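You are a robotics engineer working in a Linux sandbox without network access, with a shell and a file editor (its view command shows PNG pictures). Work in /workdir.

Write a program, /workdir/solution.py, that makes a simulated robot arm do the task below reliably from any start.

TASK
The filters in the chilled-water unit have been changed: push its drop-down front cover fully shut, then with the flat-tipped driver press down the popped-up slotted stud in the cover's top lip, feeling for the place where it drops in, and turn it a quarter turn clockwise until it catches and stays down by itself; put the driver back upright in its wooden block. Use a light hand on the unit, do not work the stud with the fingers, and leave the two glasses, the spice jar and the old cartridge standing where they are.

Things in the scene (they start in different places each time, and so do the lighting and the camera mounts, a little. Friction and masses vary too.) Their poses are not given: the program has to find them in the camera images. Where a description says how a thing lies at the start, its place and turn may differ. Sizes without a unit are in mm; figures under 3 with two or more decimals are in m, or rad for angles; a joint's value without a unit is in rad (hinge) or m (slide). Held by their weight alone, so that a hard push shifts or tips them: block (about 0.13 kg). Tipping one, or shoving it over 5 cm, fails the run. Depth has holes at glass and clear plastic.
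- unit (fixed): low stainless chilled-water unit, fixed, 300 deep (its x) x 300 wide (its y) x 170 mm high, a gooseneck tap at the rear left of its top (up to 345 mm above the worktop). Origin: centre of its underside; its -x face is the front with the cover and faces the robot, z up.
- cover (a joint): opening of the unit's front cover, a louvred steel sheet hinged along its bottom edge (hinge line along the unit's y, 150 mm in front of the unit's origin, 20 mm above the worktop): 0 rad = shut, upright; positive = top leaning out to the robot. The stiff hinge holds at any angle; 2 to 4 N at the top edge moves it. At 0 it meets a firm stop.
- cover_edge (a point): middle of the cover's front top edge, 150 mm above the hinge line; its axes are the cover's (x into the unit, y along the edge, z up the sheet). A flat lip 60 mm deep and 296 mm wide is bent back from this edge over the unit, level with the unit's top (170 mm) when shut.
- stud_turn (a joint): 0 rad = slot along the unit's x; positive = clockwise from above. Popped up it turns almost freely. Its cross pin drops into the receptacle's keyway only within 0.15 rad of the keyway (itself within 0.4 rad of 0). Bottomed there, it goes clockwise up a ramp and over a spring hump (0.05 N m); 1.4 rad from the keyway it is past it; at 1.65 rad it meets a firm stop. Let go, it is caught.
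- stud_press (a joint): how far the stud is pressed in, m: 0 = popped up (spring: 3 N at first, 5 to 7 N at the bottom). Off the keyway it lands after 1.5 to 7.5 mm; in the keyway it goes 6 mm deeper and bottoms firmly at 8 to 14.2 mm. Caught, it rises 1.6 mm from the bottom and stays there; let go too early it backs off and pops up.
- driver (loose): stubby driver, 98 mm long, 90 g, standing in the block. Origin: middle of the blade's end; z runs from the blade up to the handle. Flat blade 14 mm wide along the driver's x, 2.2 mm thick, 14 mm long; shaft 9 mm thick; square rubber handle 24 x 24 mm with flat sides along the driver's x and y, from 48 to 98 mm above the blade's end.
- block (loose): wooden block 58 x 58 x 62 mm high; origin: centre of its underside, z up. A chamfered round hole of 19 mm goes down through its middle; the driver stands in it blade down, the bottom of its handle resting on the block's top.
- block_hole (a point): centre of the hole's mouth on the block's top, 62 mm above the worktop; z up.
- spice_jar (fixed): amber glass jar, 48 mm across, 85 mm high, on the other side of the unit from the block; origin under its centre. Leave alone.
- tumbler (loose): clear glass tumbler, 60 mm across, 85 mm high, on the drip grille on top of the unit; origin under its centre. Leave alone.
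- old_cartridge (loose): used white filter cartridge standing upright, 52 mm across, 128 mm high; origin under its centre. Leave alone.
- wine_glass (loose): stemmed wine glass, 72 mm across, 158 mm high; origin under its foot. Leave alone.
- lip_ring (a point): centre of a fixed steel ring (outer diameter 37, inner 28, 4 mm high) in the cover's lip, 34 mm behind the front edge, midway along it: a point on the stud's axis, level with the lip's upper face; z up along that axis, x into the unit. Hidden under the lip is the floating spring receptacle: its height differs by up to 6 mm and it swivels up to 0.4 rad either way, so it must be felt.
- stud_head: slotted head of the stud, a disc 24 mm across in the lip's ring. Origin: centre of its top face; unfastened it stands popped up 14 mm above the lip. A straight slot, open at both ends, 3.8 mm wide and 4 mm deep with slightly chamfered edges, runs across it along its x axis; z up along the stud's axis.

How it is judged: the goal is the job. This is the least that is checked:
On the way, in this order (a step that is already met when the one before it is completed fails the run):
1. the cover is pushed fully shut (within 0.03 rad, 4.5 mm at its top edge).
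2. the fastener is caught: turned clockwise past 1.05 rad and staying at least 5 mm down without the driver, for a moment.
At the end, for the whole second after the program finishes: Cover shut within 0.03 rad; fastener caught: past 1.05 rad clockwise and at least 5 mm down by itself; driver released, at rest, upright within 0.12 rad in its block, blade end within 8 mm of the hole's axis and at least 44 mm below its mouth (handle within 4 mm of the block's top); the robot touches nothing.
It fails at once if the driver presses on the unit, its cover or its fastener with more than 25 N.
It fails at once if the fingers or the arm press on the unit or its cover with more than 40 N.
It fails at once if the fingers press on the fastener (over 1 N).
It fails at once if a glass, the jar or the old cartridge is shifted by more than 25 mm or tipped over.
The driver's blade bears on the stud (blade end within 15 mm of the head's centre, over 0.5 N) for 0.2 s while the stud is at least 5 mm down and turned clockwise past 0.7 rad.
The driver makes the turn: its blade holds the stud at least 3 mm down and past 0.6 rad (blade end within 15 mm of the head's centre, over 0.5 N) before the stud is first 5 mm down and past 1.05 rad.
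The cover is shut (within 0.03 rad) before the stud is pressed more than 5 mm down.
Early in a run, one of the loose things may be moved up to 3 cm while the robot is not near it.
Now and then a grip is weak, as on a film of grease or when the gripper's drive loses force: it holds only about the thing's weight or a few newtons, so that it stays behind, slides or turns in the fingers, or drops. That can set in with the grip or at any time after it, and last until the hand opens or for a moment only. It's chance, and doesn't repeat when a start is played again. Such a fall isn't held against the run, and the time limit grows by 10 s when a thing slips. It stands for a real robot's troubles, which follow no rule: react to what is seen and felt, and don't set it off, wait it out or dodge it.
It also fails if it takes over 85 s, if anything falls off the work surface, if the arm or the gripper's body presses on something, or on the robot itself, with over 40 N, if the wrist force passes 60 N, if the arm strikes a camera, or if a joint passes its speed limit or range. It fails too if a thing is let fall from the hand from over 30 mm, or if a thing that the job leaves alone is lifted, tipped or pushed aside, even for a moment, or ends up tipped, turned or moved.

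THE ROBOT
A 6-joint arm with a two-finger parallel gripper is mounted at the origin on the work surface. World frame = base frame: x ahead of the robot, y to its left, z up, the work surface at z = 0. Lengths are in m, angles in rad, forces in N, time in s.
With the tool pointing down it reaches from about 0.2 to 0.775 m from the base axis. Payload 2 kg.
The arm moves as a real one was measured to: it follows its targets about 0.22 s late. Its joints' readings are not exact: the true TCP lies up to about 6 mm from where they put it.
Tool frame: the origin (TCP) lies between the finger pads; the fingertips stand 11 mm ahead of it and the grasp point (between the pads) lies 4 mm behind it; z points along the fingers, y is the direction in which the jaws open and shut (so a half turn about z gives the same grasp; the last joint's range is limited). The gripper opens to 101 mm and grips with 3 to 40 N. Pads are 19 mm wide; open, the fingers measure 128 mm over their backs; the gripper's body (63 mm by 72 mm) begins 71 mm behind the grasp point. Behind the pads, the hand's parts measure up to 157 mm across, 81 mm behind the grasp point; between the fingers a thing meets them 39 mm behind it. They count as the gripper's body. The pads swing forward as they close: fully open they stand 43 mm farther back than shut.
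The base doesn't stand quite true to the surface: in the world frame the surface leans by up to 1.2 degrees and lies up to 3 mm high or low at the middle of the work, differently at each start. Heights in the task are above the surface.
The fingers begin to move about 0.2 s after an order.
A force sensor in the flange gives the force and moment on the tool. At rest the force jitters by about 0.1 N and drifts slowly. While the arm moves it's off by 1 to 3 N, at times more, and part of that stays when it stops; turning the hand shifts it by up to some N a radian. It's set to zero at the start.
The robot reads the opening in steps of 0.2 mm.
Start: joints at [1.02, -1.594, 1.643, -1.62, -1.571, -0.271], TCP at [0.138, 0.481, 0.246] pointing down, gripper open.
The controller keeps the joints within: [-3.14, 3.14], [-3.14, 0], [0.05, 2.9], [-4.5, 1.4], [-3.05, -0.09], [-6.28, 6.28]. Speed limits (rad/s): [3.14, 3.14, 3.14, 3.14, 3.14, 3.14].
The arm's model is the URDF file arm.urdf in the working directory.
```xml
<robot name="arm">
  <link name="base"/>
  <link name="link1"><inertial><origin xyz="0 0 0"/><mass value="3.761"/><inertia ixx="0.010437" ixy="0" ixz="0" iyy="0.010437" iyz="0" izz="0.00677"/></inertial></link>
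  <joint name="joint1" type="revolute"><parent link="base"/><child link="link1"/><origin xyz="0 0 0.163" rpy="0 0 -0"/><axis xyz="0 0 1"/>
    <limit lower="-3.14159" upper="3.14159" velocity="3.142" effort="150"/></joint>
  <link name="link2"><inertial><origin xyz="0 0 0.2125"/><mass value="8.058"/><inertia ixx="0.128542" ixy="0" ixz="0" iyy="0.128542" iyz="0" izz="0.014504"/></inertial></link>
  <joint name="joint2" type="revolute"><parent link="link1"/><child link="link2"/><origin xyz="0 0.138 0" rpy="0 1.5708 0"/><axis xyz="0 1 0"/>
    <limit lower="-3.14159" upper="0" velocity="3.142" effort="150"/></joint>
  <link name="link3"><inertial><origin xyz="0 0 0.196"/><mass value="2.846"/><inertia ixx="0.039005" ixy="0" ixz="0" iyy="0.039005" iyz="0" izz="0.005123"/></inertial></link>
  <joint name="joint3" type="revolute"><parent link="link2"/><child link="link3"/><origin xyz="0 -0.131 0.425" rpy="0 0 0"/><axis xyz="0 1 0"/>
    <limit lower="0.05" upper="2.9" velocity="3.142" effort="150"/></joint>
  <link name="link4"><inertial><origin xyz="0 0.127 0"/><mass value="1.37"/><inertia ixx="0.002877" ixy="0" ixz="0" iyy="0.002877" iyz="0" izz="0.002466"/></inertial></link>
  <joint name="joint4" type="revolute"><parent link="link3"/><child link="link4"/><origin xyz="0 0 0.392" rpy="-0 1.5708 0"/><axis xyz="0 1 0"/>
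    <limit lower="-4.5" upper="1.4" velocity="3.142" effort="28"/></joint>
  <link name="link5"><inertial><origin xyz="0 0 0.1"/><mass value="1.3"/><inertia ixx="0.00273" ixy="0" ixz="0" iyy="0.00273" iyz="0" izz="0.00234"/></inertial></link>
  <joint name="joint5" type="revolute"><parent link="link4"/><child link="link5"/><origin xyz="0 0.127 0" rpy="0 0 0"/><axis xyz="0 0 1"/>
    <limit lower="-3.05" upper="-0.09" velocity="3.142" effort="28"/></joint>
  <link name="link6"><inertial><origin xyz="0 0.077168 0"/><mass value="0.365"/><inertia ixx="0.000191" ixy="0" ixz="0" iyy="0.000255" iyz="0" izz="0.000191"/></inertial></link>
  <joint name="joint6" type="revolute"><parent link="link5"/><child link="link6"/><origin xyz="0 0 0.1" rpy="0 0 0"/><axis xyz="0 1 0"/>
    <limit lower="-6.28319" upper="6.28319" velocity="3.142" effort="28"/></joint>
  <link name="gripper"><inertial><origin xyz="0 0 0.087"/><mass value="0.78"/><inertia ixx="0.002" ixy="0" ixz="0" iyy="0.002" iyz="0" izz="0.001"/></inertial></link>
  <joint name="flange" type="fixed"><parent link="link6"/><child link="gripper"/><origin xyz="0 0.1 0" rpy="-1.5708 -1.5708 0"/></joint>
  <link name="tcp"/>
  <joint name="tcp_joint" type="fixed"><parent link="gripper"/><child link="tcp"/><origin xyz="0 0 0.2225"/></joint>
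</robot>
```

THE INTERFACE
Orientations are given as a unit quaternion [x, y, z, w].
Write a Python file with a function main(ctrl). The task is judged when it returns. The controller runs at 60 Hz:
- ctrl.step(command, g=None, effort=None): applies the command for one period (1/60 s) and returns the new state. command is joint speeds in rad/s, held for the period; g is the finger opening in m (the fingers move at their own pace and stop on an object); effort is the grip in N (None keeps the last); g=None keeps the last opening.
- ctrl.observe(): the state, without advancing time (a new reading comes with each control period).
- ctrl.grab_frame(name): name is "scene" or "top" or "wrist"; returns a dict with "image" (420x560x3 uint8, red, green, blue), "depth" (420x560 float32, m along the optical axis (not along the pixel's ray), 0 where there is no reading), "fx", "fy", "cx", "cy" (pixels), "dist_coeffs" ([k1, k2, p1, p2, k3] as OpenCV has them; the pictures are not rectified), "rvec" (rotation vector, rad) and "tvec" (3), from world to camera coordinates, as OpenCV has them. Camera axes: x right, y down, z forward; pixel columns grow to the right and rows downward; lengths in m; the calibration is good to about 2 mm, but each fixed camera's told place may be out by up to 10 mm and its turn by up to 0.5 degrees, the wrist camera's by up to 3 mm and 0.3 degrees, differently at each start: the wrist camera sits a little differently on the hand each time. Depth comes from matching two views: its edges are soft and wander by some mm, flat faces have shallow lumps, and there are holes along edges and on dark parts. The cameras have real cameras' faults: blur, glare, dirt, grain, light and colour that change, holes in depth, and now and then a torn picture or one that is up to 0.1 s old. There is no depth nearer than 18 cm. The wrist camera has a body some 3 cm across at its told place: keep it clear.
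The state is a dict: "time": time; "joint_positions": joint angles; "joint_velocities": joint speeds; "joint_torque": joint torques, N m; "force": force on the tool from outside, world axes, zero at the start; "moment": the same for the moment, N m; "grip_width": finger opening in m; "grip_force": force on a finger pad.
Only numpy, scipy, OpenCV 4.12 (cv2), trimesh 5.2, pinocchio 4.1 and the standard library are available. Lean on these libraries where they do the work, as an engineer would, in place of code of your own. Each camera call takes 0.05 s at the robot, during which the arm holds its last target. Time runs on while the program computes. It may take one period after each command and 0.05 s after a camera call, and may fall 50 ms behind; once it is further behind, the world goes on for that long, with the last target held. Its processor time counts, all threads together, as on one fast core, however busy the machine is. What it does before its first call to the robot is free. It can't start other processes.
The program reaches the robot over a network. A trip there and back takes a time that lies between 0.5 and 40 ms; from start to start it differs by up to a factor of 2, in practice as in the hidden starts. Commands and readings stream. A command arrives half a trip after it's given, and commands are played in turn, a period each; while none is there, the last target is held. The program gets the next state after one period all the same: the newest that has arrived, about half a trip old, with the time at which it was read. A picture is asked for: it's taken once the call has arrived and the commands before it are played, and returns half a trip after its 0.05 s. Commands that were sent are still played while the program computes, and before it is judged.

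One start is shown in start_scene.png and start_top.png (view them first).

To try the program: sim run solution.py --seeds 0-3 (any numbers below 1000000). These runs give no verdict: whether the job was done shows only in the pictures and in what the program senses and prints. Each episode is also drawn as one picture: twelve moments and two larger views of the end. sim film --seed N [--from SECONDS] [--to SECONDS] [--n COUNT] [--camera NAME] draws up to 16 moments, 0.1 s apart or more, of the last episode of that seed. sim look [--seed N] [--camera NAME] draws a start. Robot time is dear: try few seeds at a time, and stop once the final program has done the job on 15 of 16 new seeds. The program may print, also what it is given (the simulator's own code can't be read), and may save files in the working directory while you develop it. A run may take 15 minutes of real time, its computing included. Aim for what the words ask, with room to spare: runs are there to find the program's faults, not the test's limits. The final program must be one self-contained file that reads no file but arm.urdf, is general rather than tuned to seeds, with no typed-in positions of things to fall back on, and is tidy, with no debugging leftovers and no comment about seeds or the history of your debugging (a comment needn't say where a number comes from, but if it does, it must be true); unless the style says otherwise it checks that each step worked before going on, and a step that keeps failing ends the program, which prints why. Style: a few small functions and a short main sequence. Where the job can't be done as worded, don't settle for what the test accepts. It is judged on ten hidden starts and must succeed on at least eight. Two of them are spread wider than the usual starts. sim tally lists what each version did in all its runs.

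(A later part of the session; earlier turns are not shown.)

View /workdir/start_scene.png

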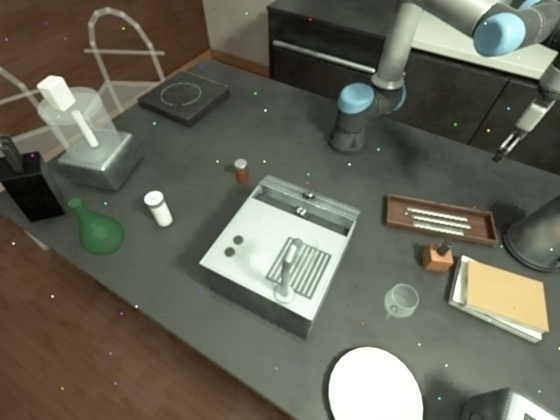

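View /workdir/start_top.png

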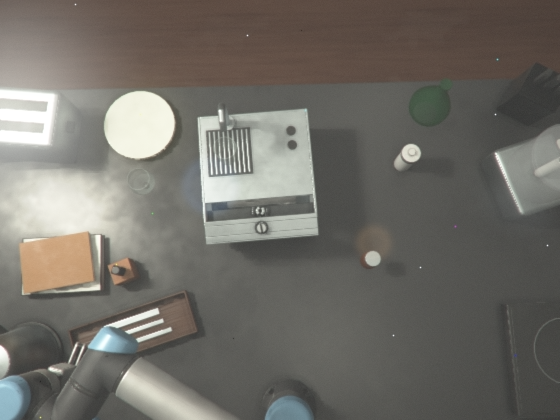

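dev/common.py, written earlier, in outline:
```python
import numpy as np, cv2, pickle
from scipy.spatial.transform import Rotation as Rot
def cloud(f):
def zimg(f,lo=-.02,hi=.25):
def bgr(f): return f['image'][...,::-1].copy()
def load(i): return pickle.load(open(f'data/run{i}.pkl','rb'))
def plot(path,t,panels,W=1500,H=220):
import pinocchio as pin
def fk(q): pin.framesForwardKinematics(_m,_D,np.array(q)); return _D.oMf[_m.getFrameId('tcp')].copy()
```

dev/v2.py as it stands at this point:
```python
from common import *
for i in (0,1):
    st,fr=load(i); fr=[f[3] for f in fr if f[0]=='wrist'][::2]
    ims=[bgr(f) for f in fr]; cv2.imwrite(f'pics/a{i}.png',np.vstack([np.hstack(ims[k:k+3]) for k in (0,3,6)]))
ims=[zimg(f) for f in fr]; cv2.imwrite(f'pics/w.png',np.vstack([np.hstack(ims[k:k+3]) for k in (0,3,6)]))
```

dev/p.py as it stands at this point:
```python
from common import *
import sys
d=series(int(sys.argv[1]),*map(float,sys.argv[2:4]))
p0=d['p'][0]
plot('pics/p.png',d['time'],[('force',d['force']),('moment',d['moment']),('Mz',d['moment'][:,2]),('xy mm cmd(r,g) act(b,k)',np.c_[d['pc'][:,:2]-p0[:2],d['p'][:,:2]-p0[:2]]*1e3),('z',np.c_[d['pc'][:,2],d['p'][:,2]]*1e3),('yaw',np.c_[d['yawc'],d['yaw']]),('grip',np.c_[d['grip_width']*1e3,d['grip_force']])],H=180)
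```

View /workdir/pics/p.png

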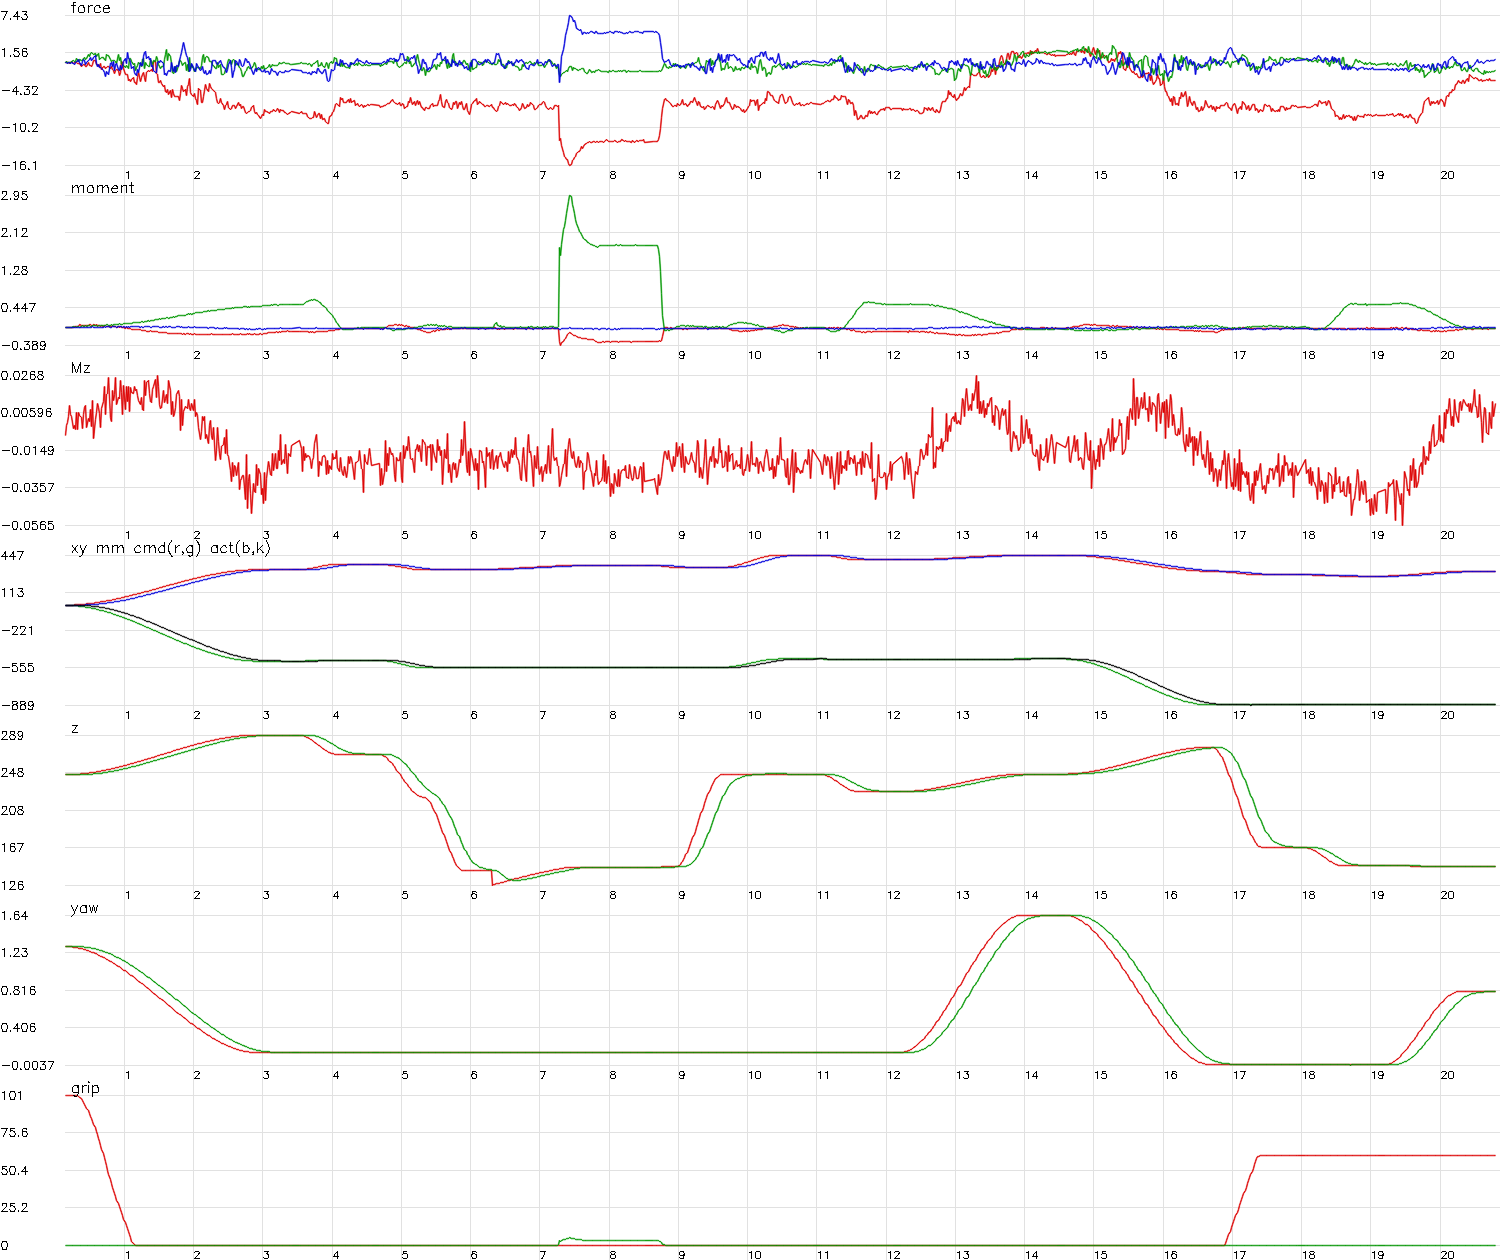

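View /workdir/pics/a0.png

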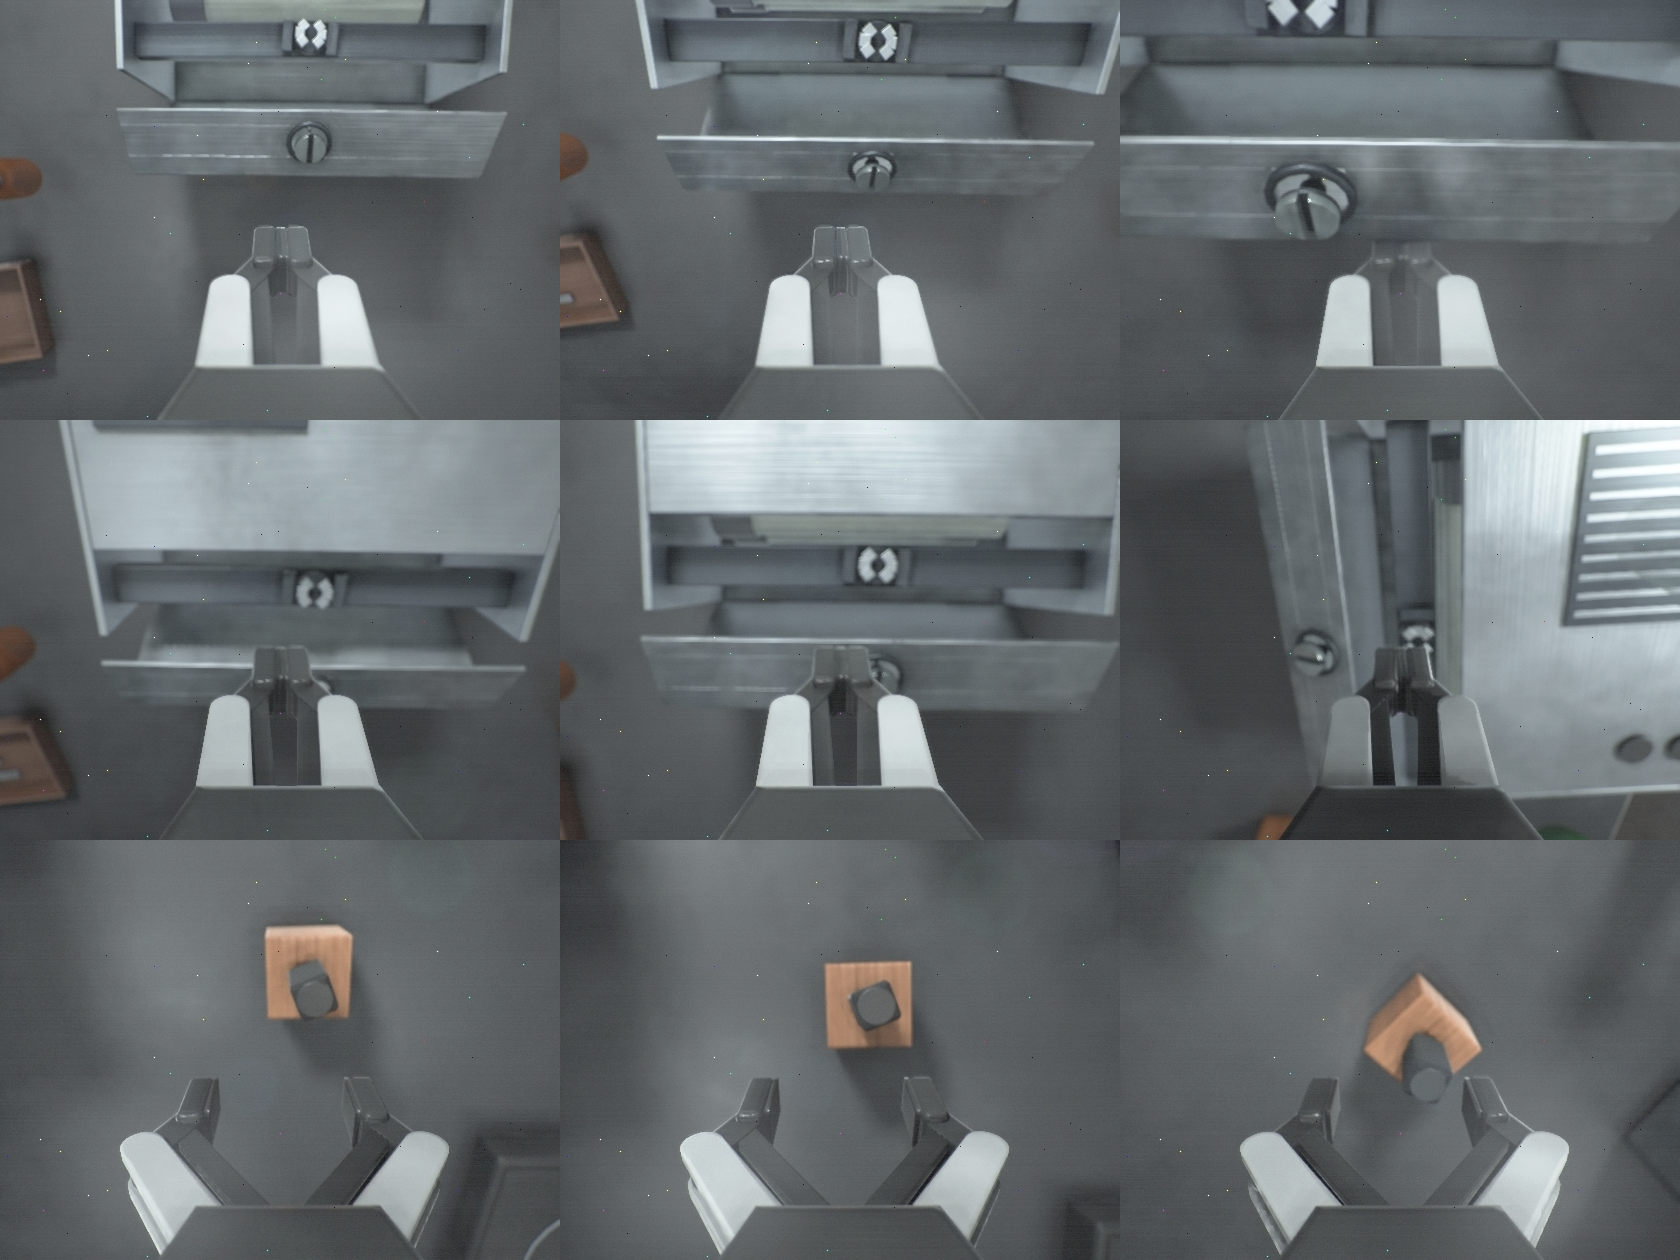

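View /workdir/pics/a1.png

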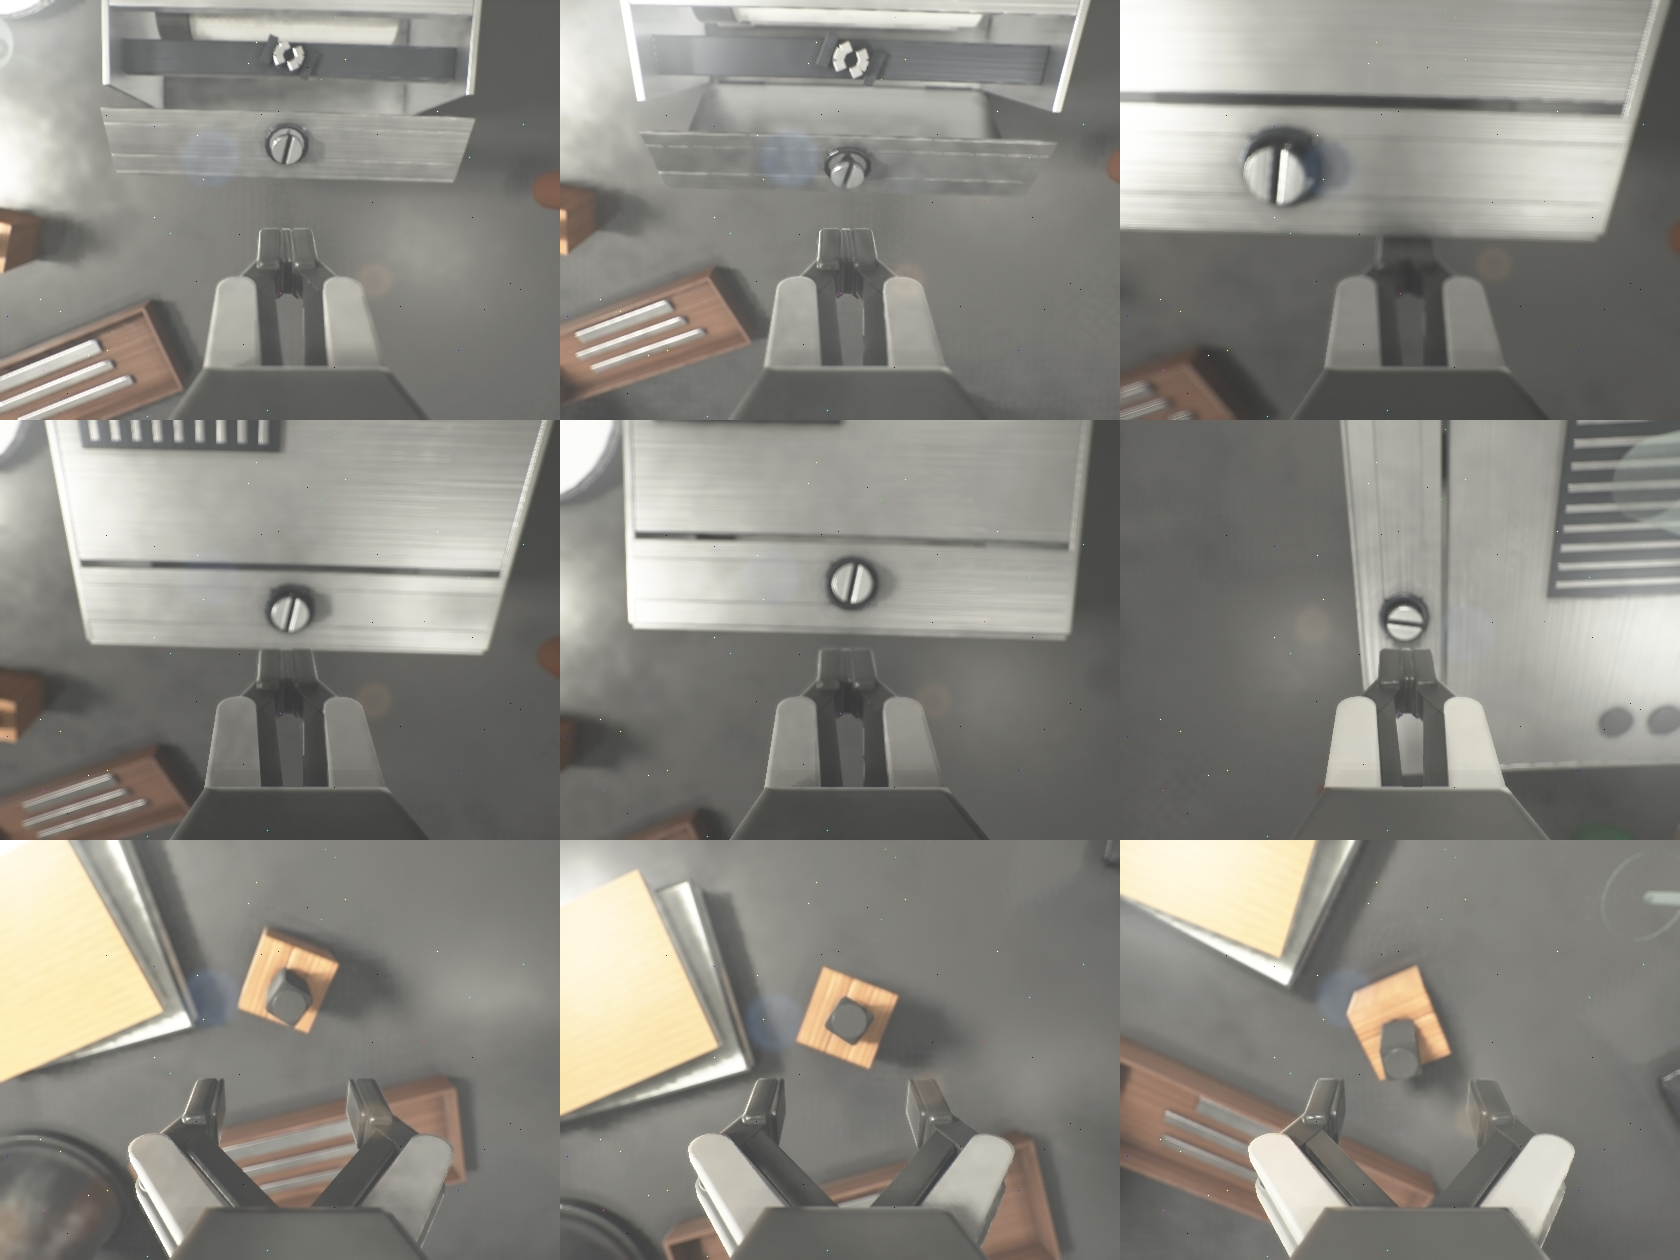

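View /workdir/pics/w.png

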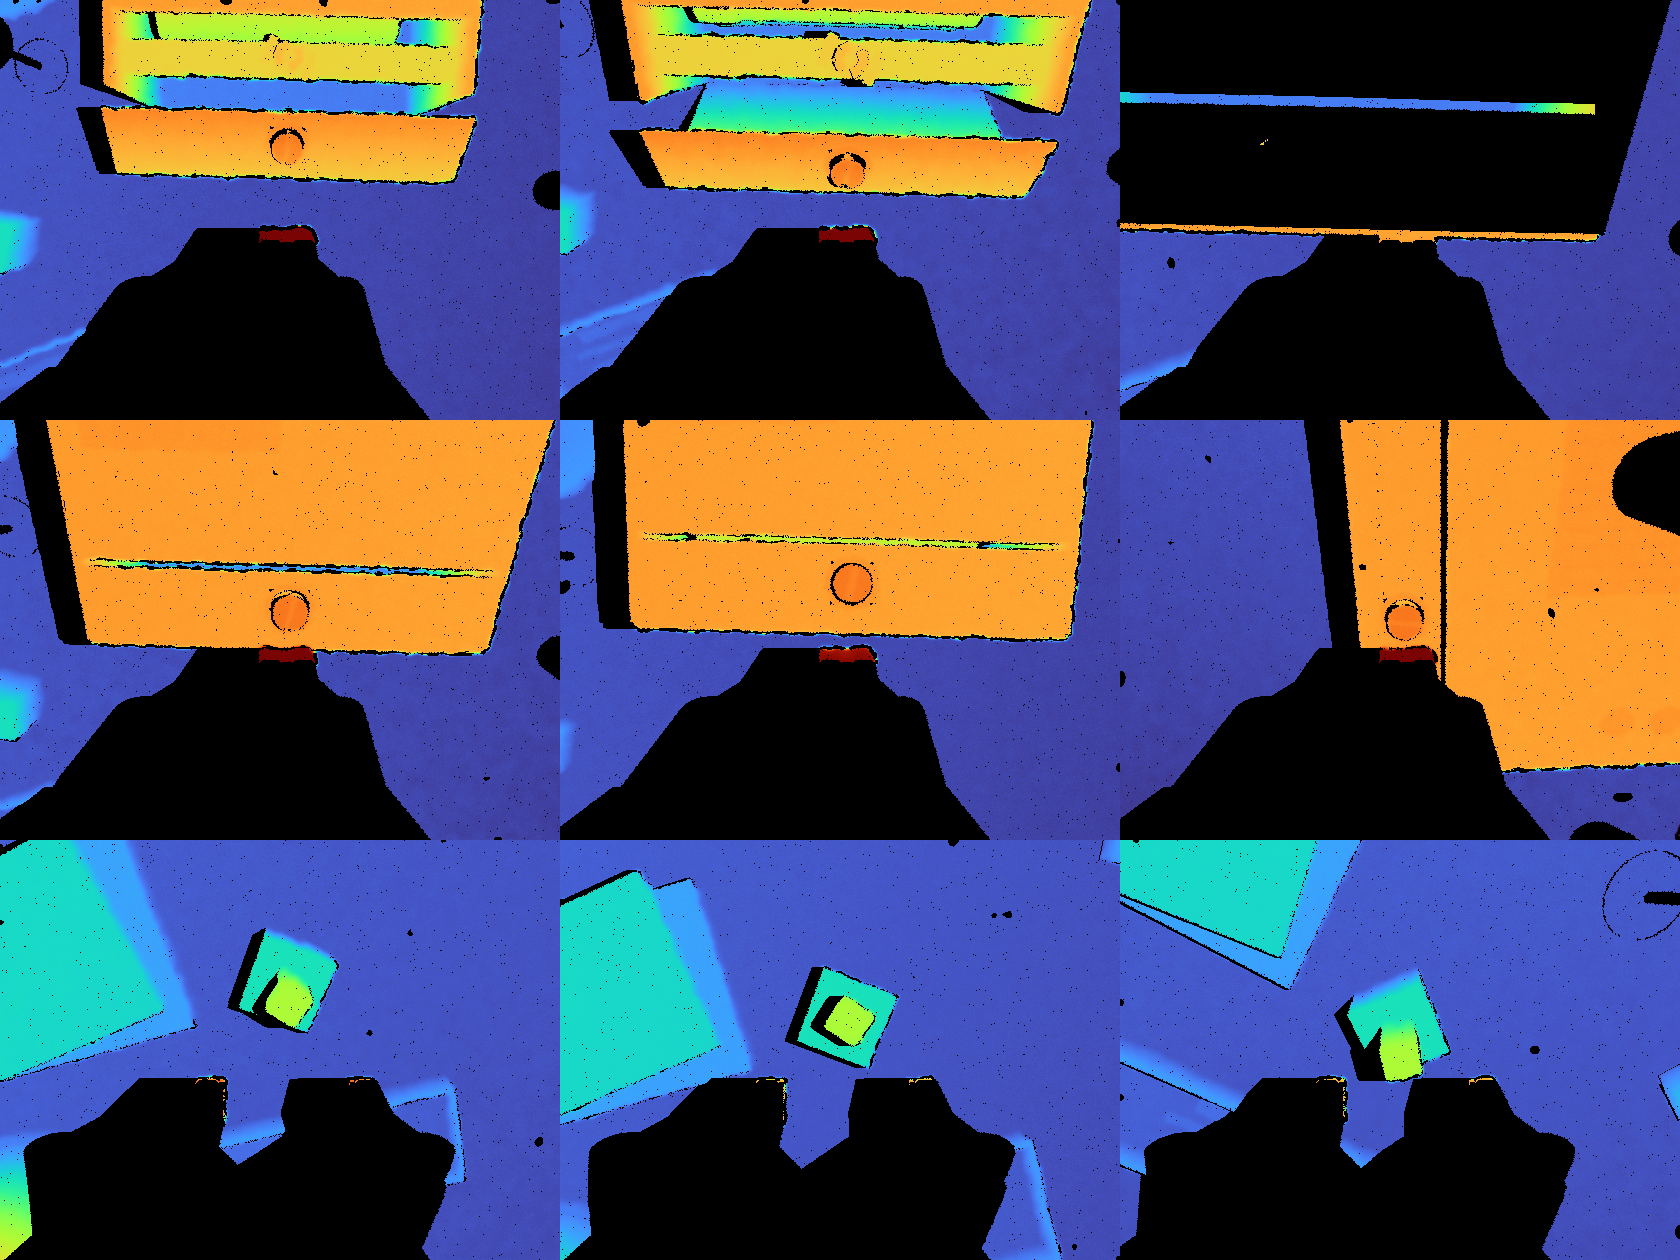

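```bash
cd /workdir; cat >> dev/base.py <<'E'

def project(view, points):
    return cv2.projectPoints(apply(view.pose.inverse(), points.reshape(-1,3)), np.zeros(3), np.zeros(3), view.K, view.dist)[0].reshape(points.shape[:-1]+(2,))

def ortho(view, frame, half, cell, image=None):
    n=round(half/cell); k=np.arange(-n,n+1)*cell
    x,y=np.meshgrid(k,k,indexing='ij')
    uv=project(view, apply(frame,np.dstack([x,y,0*x]))).astype(np.float32)
    return cv2.remap((view.image if image is None else image).astype(np.float32),uv,None,cv2.INTER_LINEAR), x, y

def find_handle(view, B):
    p,rgb=view.cloud(B)
    near=p[np.hypot(p[:,0],p[:,1])<0.06]
    top=near[near[:,2]>0.095]
    c=np.median(top,0)
    r=np.hypot(*(p[:,:2]-c[:2]).T)
    z=np.median(p[(r>0.018)&(r<0.028)&(np.abs(p[:,2]-0.062)<0.02),2])
    F=B*pose(c[0],c[1],z+0.047)
    im,x,y=ortho(view,F,0.024,0.0005)
    w=cv2.GaussianBlur((im[...,0]-im[...,2])/(im.sum(2)+1),(0,0),1)
    r=np.hypot(x,y)
    thr=(np.median(w[r<0.008])+np.median(w[(r>0.018)&(r<0.022)]))/2
    lab=ndimage.label(w<thr)[0]; m=lab==lab[48,48]
    q=x[m]+1j*y[m]; c0=q.mean(); yaw=np.angle(-((q-c0)**4).sum())/4
    print('handle',c,z,m.sum()*.25,yaw,c0)
    return F*pose(c0.real,c0.imag,-z*0-0.047-0.062,yaw)
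E
cat > dev/e2.py <<'E'
def main(ctrl):
    arm=Arm(ctrl)
    U,o,B=survey(View(ctrl.grab_frame('top')))
    arm.wait(0.02,g=0.0,effort=20)
    def snap(t=0.5):
        arm.wait(t); ctrl.grab_frame('wrist'); return View(ctrl.grab_frame('wrist'))
    def at(a): return U*hand(-0.15-0.15*np.sin(a)-0.0095,-0.06,0.02+0.15*np.cos(a)-0.008-0.02*max(a,0),0)
    a=o+0.17
    T=at(a); arm.move(pose(z=0.1)*T); arm.move(T); arm.wait(0.3)
    f0=arm.state['force']; print('push',arm.state['time'])
    while a>-0.15:
        a-=DT*np.clip(a*1.5,0.035,0.3)
        arm.step(arm.ik(at(a),arm.q))
        f=U.rotation.T@(arm.state['force']-f0)
        if f[0]<-8 and a<0.15 or f[0]<-15: break
    print('stop',a,arm.state['time']); 
    arm.move(at(a+0.1)); arm.move(pose(z=0.1)*at(a+0.1))
    arm.move(U*hand(-0.16,0,0.23,0,-0.3)); snap()
    arm.move(B*hand(-0.04,0,0.26,0,-0.3),spin=2)
    arm.wait(0.02,g=0.06)
    arm.move(B*hand(-0.041,0,0.15,0,-0.3)); H=find_handle(snap(),B)
    arm.move(H*hand(0,0,0.14,0)); arm.move(H*hand(0,0,0.084,0),0.15); snap(0.3)
    arm.wait(1.2,g=0,effort=40); snap(0)
    arm.move(H*hand(0,0,0.16,0),0.15); snap()
    arm.move(H*hand(0,0,0.31,0)); snap()
    arm.move(U*hand(-0.22,0,0.29,0)); snap()
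    arm.move(U*hand(-0.135,0,0.27,0)); snap()
    arm.move(U*hand(-0.116,0,0.265,0)); snap()
    arm.move(U*hand(-0.116,-0.02,0.265,1.57)); snap()
E
cat dev/base.py dev/e2.py dev/logwrap.py > dev/x.py; time sim run dev/x.py --seeds 3-5; cat > dev/v2.py <<'E'
from common import *
import sys
rows=[]
for i in map(int,sys.argv[1:]):
    st,fr=load(i); fr=[f[3] for f in fr if f[0]=='wrist'][::2]
    ims=[cv2.resize(bgr(f)[130:270,230:340],None,fx=3,fy=3,interpolation=cv2.INTER_CUBIC) for f in fr]; rows.append(np.hstack(ims[4:]))
cv2.imwrite(f'pics/w.png',np.vstack(rows))
E
python dev/v2.py 2 3 4
```

View /workdir/pics/w.png

```text
seed 3: ran (29.52 s, 0.18 s of it while the program computed)
  peaks (forces smoothed over 0.04 s; joint_speed as a share of its limit): {'wrist_N': 12.76, 'joint_speed': 0.41}
  printed:
    block score 0.6790819 0.026311286
    push 4.0417
    stop -0.06142817650794545 9.0583
    handle [0.00608462 0.00735529 0.10672122] 0.055850041396866834 515.0 -0.6707567201476023 (0.00030194174757281503+0.000250242718446602j)
    log 2 t 28.1333
seed 4: ran (28.67 s, 0.12 s of it while the program computed)
  peaks (forces smoothed over 0.04 s; joint_speed as a share of its limit): {'wrist_N': 13.54, 'joint_speed': 0.41}
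  printed:
    block score 0.6606171 0.03201365
    push 4.0917
    stop -0.038317628669631607 8.7083
    handle [ 0.00233677 -0.00147485  0.12433259] 0.07356752987233128 488.75 0.25598312927276 (0.0007654731457800507+0.0001283887468030691j)
    log 4 t 27.325
seed 5: ran (29.01 s, 0.16 s of it while the program computed)
  peaks (forces smoothed over 0.04 s; joint_speed as a share of its limit): {'wrist_N': 14.63, 'joint_speed': 0.41}
  printed:
    block score 0.58033854 6.298122e-17
    push 3.4583
    stop -0.08839108629945995 9.4417
    handle [-0.00098129 -0.00329184  0.10695164] 0.05627801812434169 500.75 -0.19448682632898523 (-0.00015801298052920643-6.190713929106335e-05j)
    log 3 t 27.625
seed 3 drawn, picture: /workdir/pics/film_11_3.png
seed 4 drawn, picture: /workdir/pics/film_11_4.png
seed 5 drawn, picture: /workdir/pics/film_11_5.png
3 run

real	1m3.568s
user	0m0.043s
sys	0m0.008s
```

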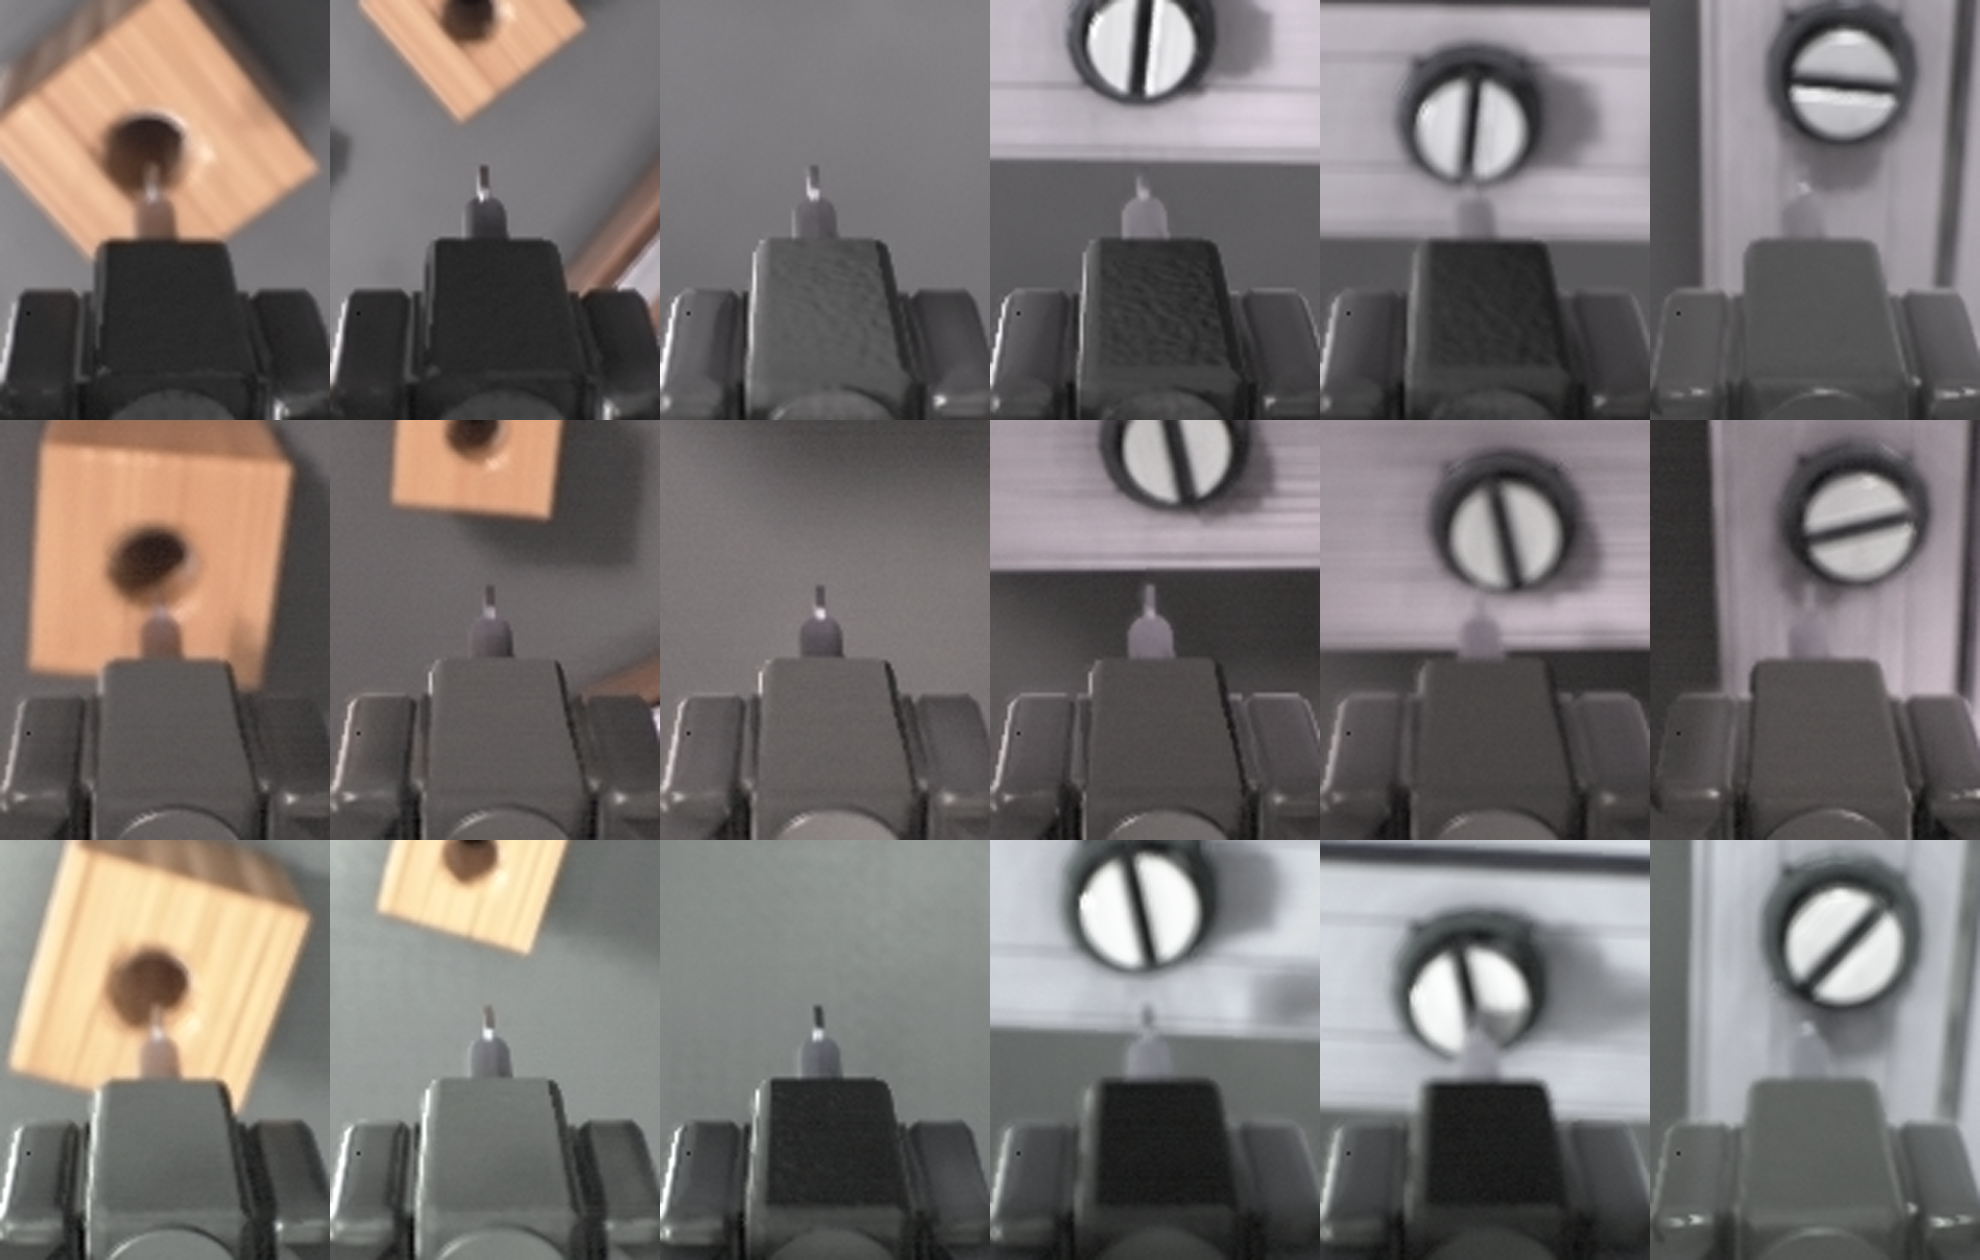

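```bash
cd /workdir; cat > dev/t2.py <<'E'
from common import *
from scipy import optimize, signal
for i in (2,3,4):
    d=series(i,0.3,8.5); t=d['time']
    n=np.arange(len(t))
    print(np.unique(np.diff(t).round(4),return_counts=True))
    def sim(p):
        x=d['qc'][:,0]; x=np.interp(n-p[0]*60,n,x)
        for tau in p[1:]:
            a=np.exp(-1/60/abs(tau)); x=signal.lfilter([1-a],[1,-a],x-x[0])+x[0]
        return (x-d['joint_positions'][:,0])[40:]
    r=optimize.least_squares(sim,[.08,.1,.03]); print(r.x,r.fun.std())
    st,fr=load(i)
    print([np.round((fk(f[2]).translation-fk(f[1]['joint_positions']).translation)*1e3,2) for f in fr[1::4]])
E
python dev/t2.py; python dev/p.py 3
cat > dev/v3.py <<'E'
from common import *
rows=[]
for i in (2,3,4):
    st,fr=load(i); fr=[f[3] for f in fr if f[0]=='wrist'][::2]
    row=[]
    for f in (fr[3],fr[4],fr[5]):
        row.append(cv2.resize(bgr(f)[130:270,230:340],None,fx=3,fy=3,interpolation=cv2.INTER_CUBIC))
        D=f['depth'][130:270,230:340]; c=cv2.applyColorMap((np.clip((D-.18)/.1,0,1)*255).astype(np.uint8),cv2.COLORMAP_TURBO); c[D==0]=0
        row.append(cv2.resize(c,None,fx=3,fy=3,interpolation=cv2.INTER_NEAREST))
    rows.append(np.hstack(row))
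cv2.imwrite(f'pics/w.png',np.vstack(rows))
E
python dev/v3.py
```

View /workdir/pics/w.png

View /workdir/pics/p.png

```text
(array([0.0166, 0.0167]), array([163, 328]))
[0.05369183 0.10387345 0.07471499] 4.5873949307873005e-05
[array([ 0.01,  0.23, -0.1 ]), array([ 0.02,  0.02, -0.58]), array([0.03, 0.04, 0.19]), array([ 0.05, -0.15,  0.08]), array([0.17, 0.  , 0.07])]
(array([0.0166, 0.0167]), array([163, 328]))
[0.05599777 0.10726546 0.06900477] 9.186291925495016e-05
[array([ 0.02,  0.2 , -0.09]), array([ 0.  ,  0.03, -0.57]), array([0.03, 0.03, 0.19]), array([ 0.06, -0.18,  0.06]), array([ 0.16, -0.01,  0.07])]
(array([0.0166, 0.0167]), array([163, 328]))
[0.05424621 0.10513718 0.07291501] 5.647522136990655e-05
[array([ 0.04,  0.22, -0.11]), array([-0.01, -0.01, -0.65]), array([ 0.02, -0.02,  0.17]), array([0.06, 0.16, 0.05]), array([ 0.27, -0.15,  0.09])]
```

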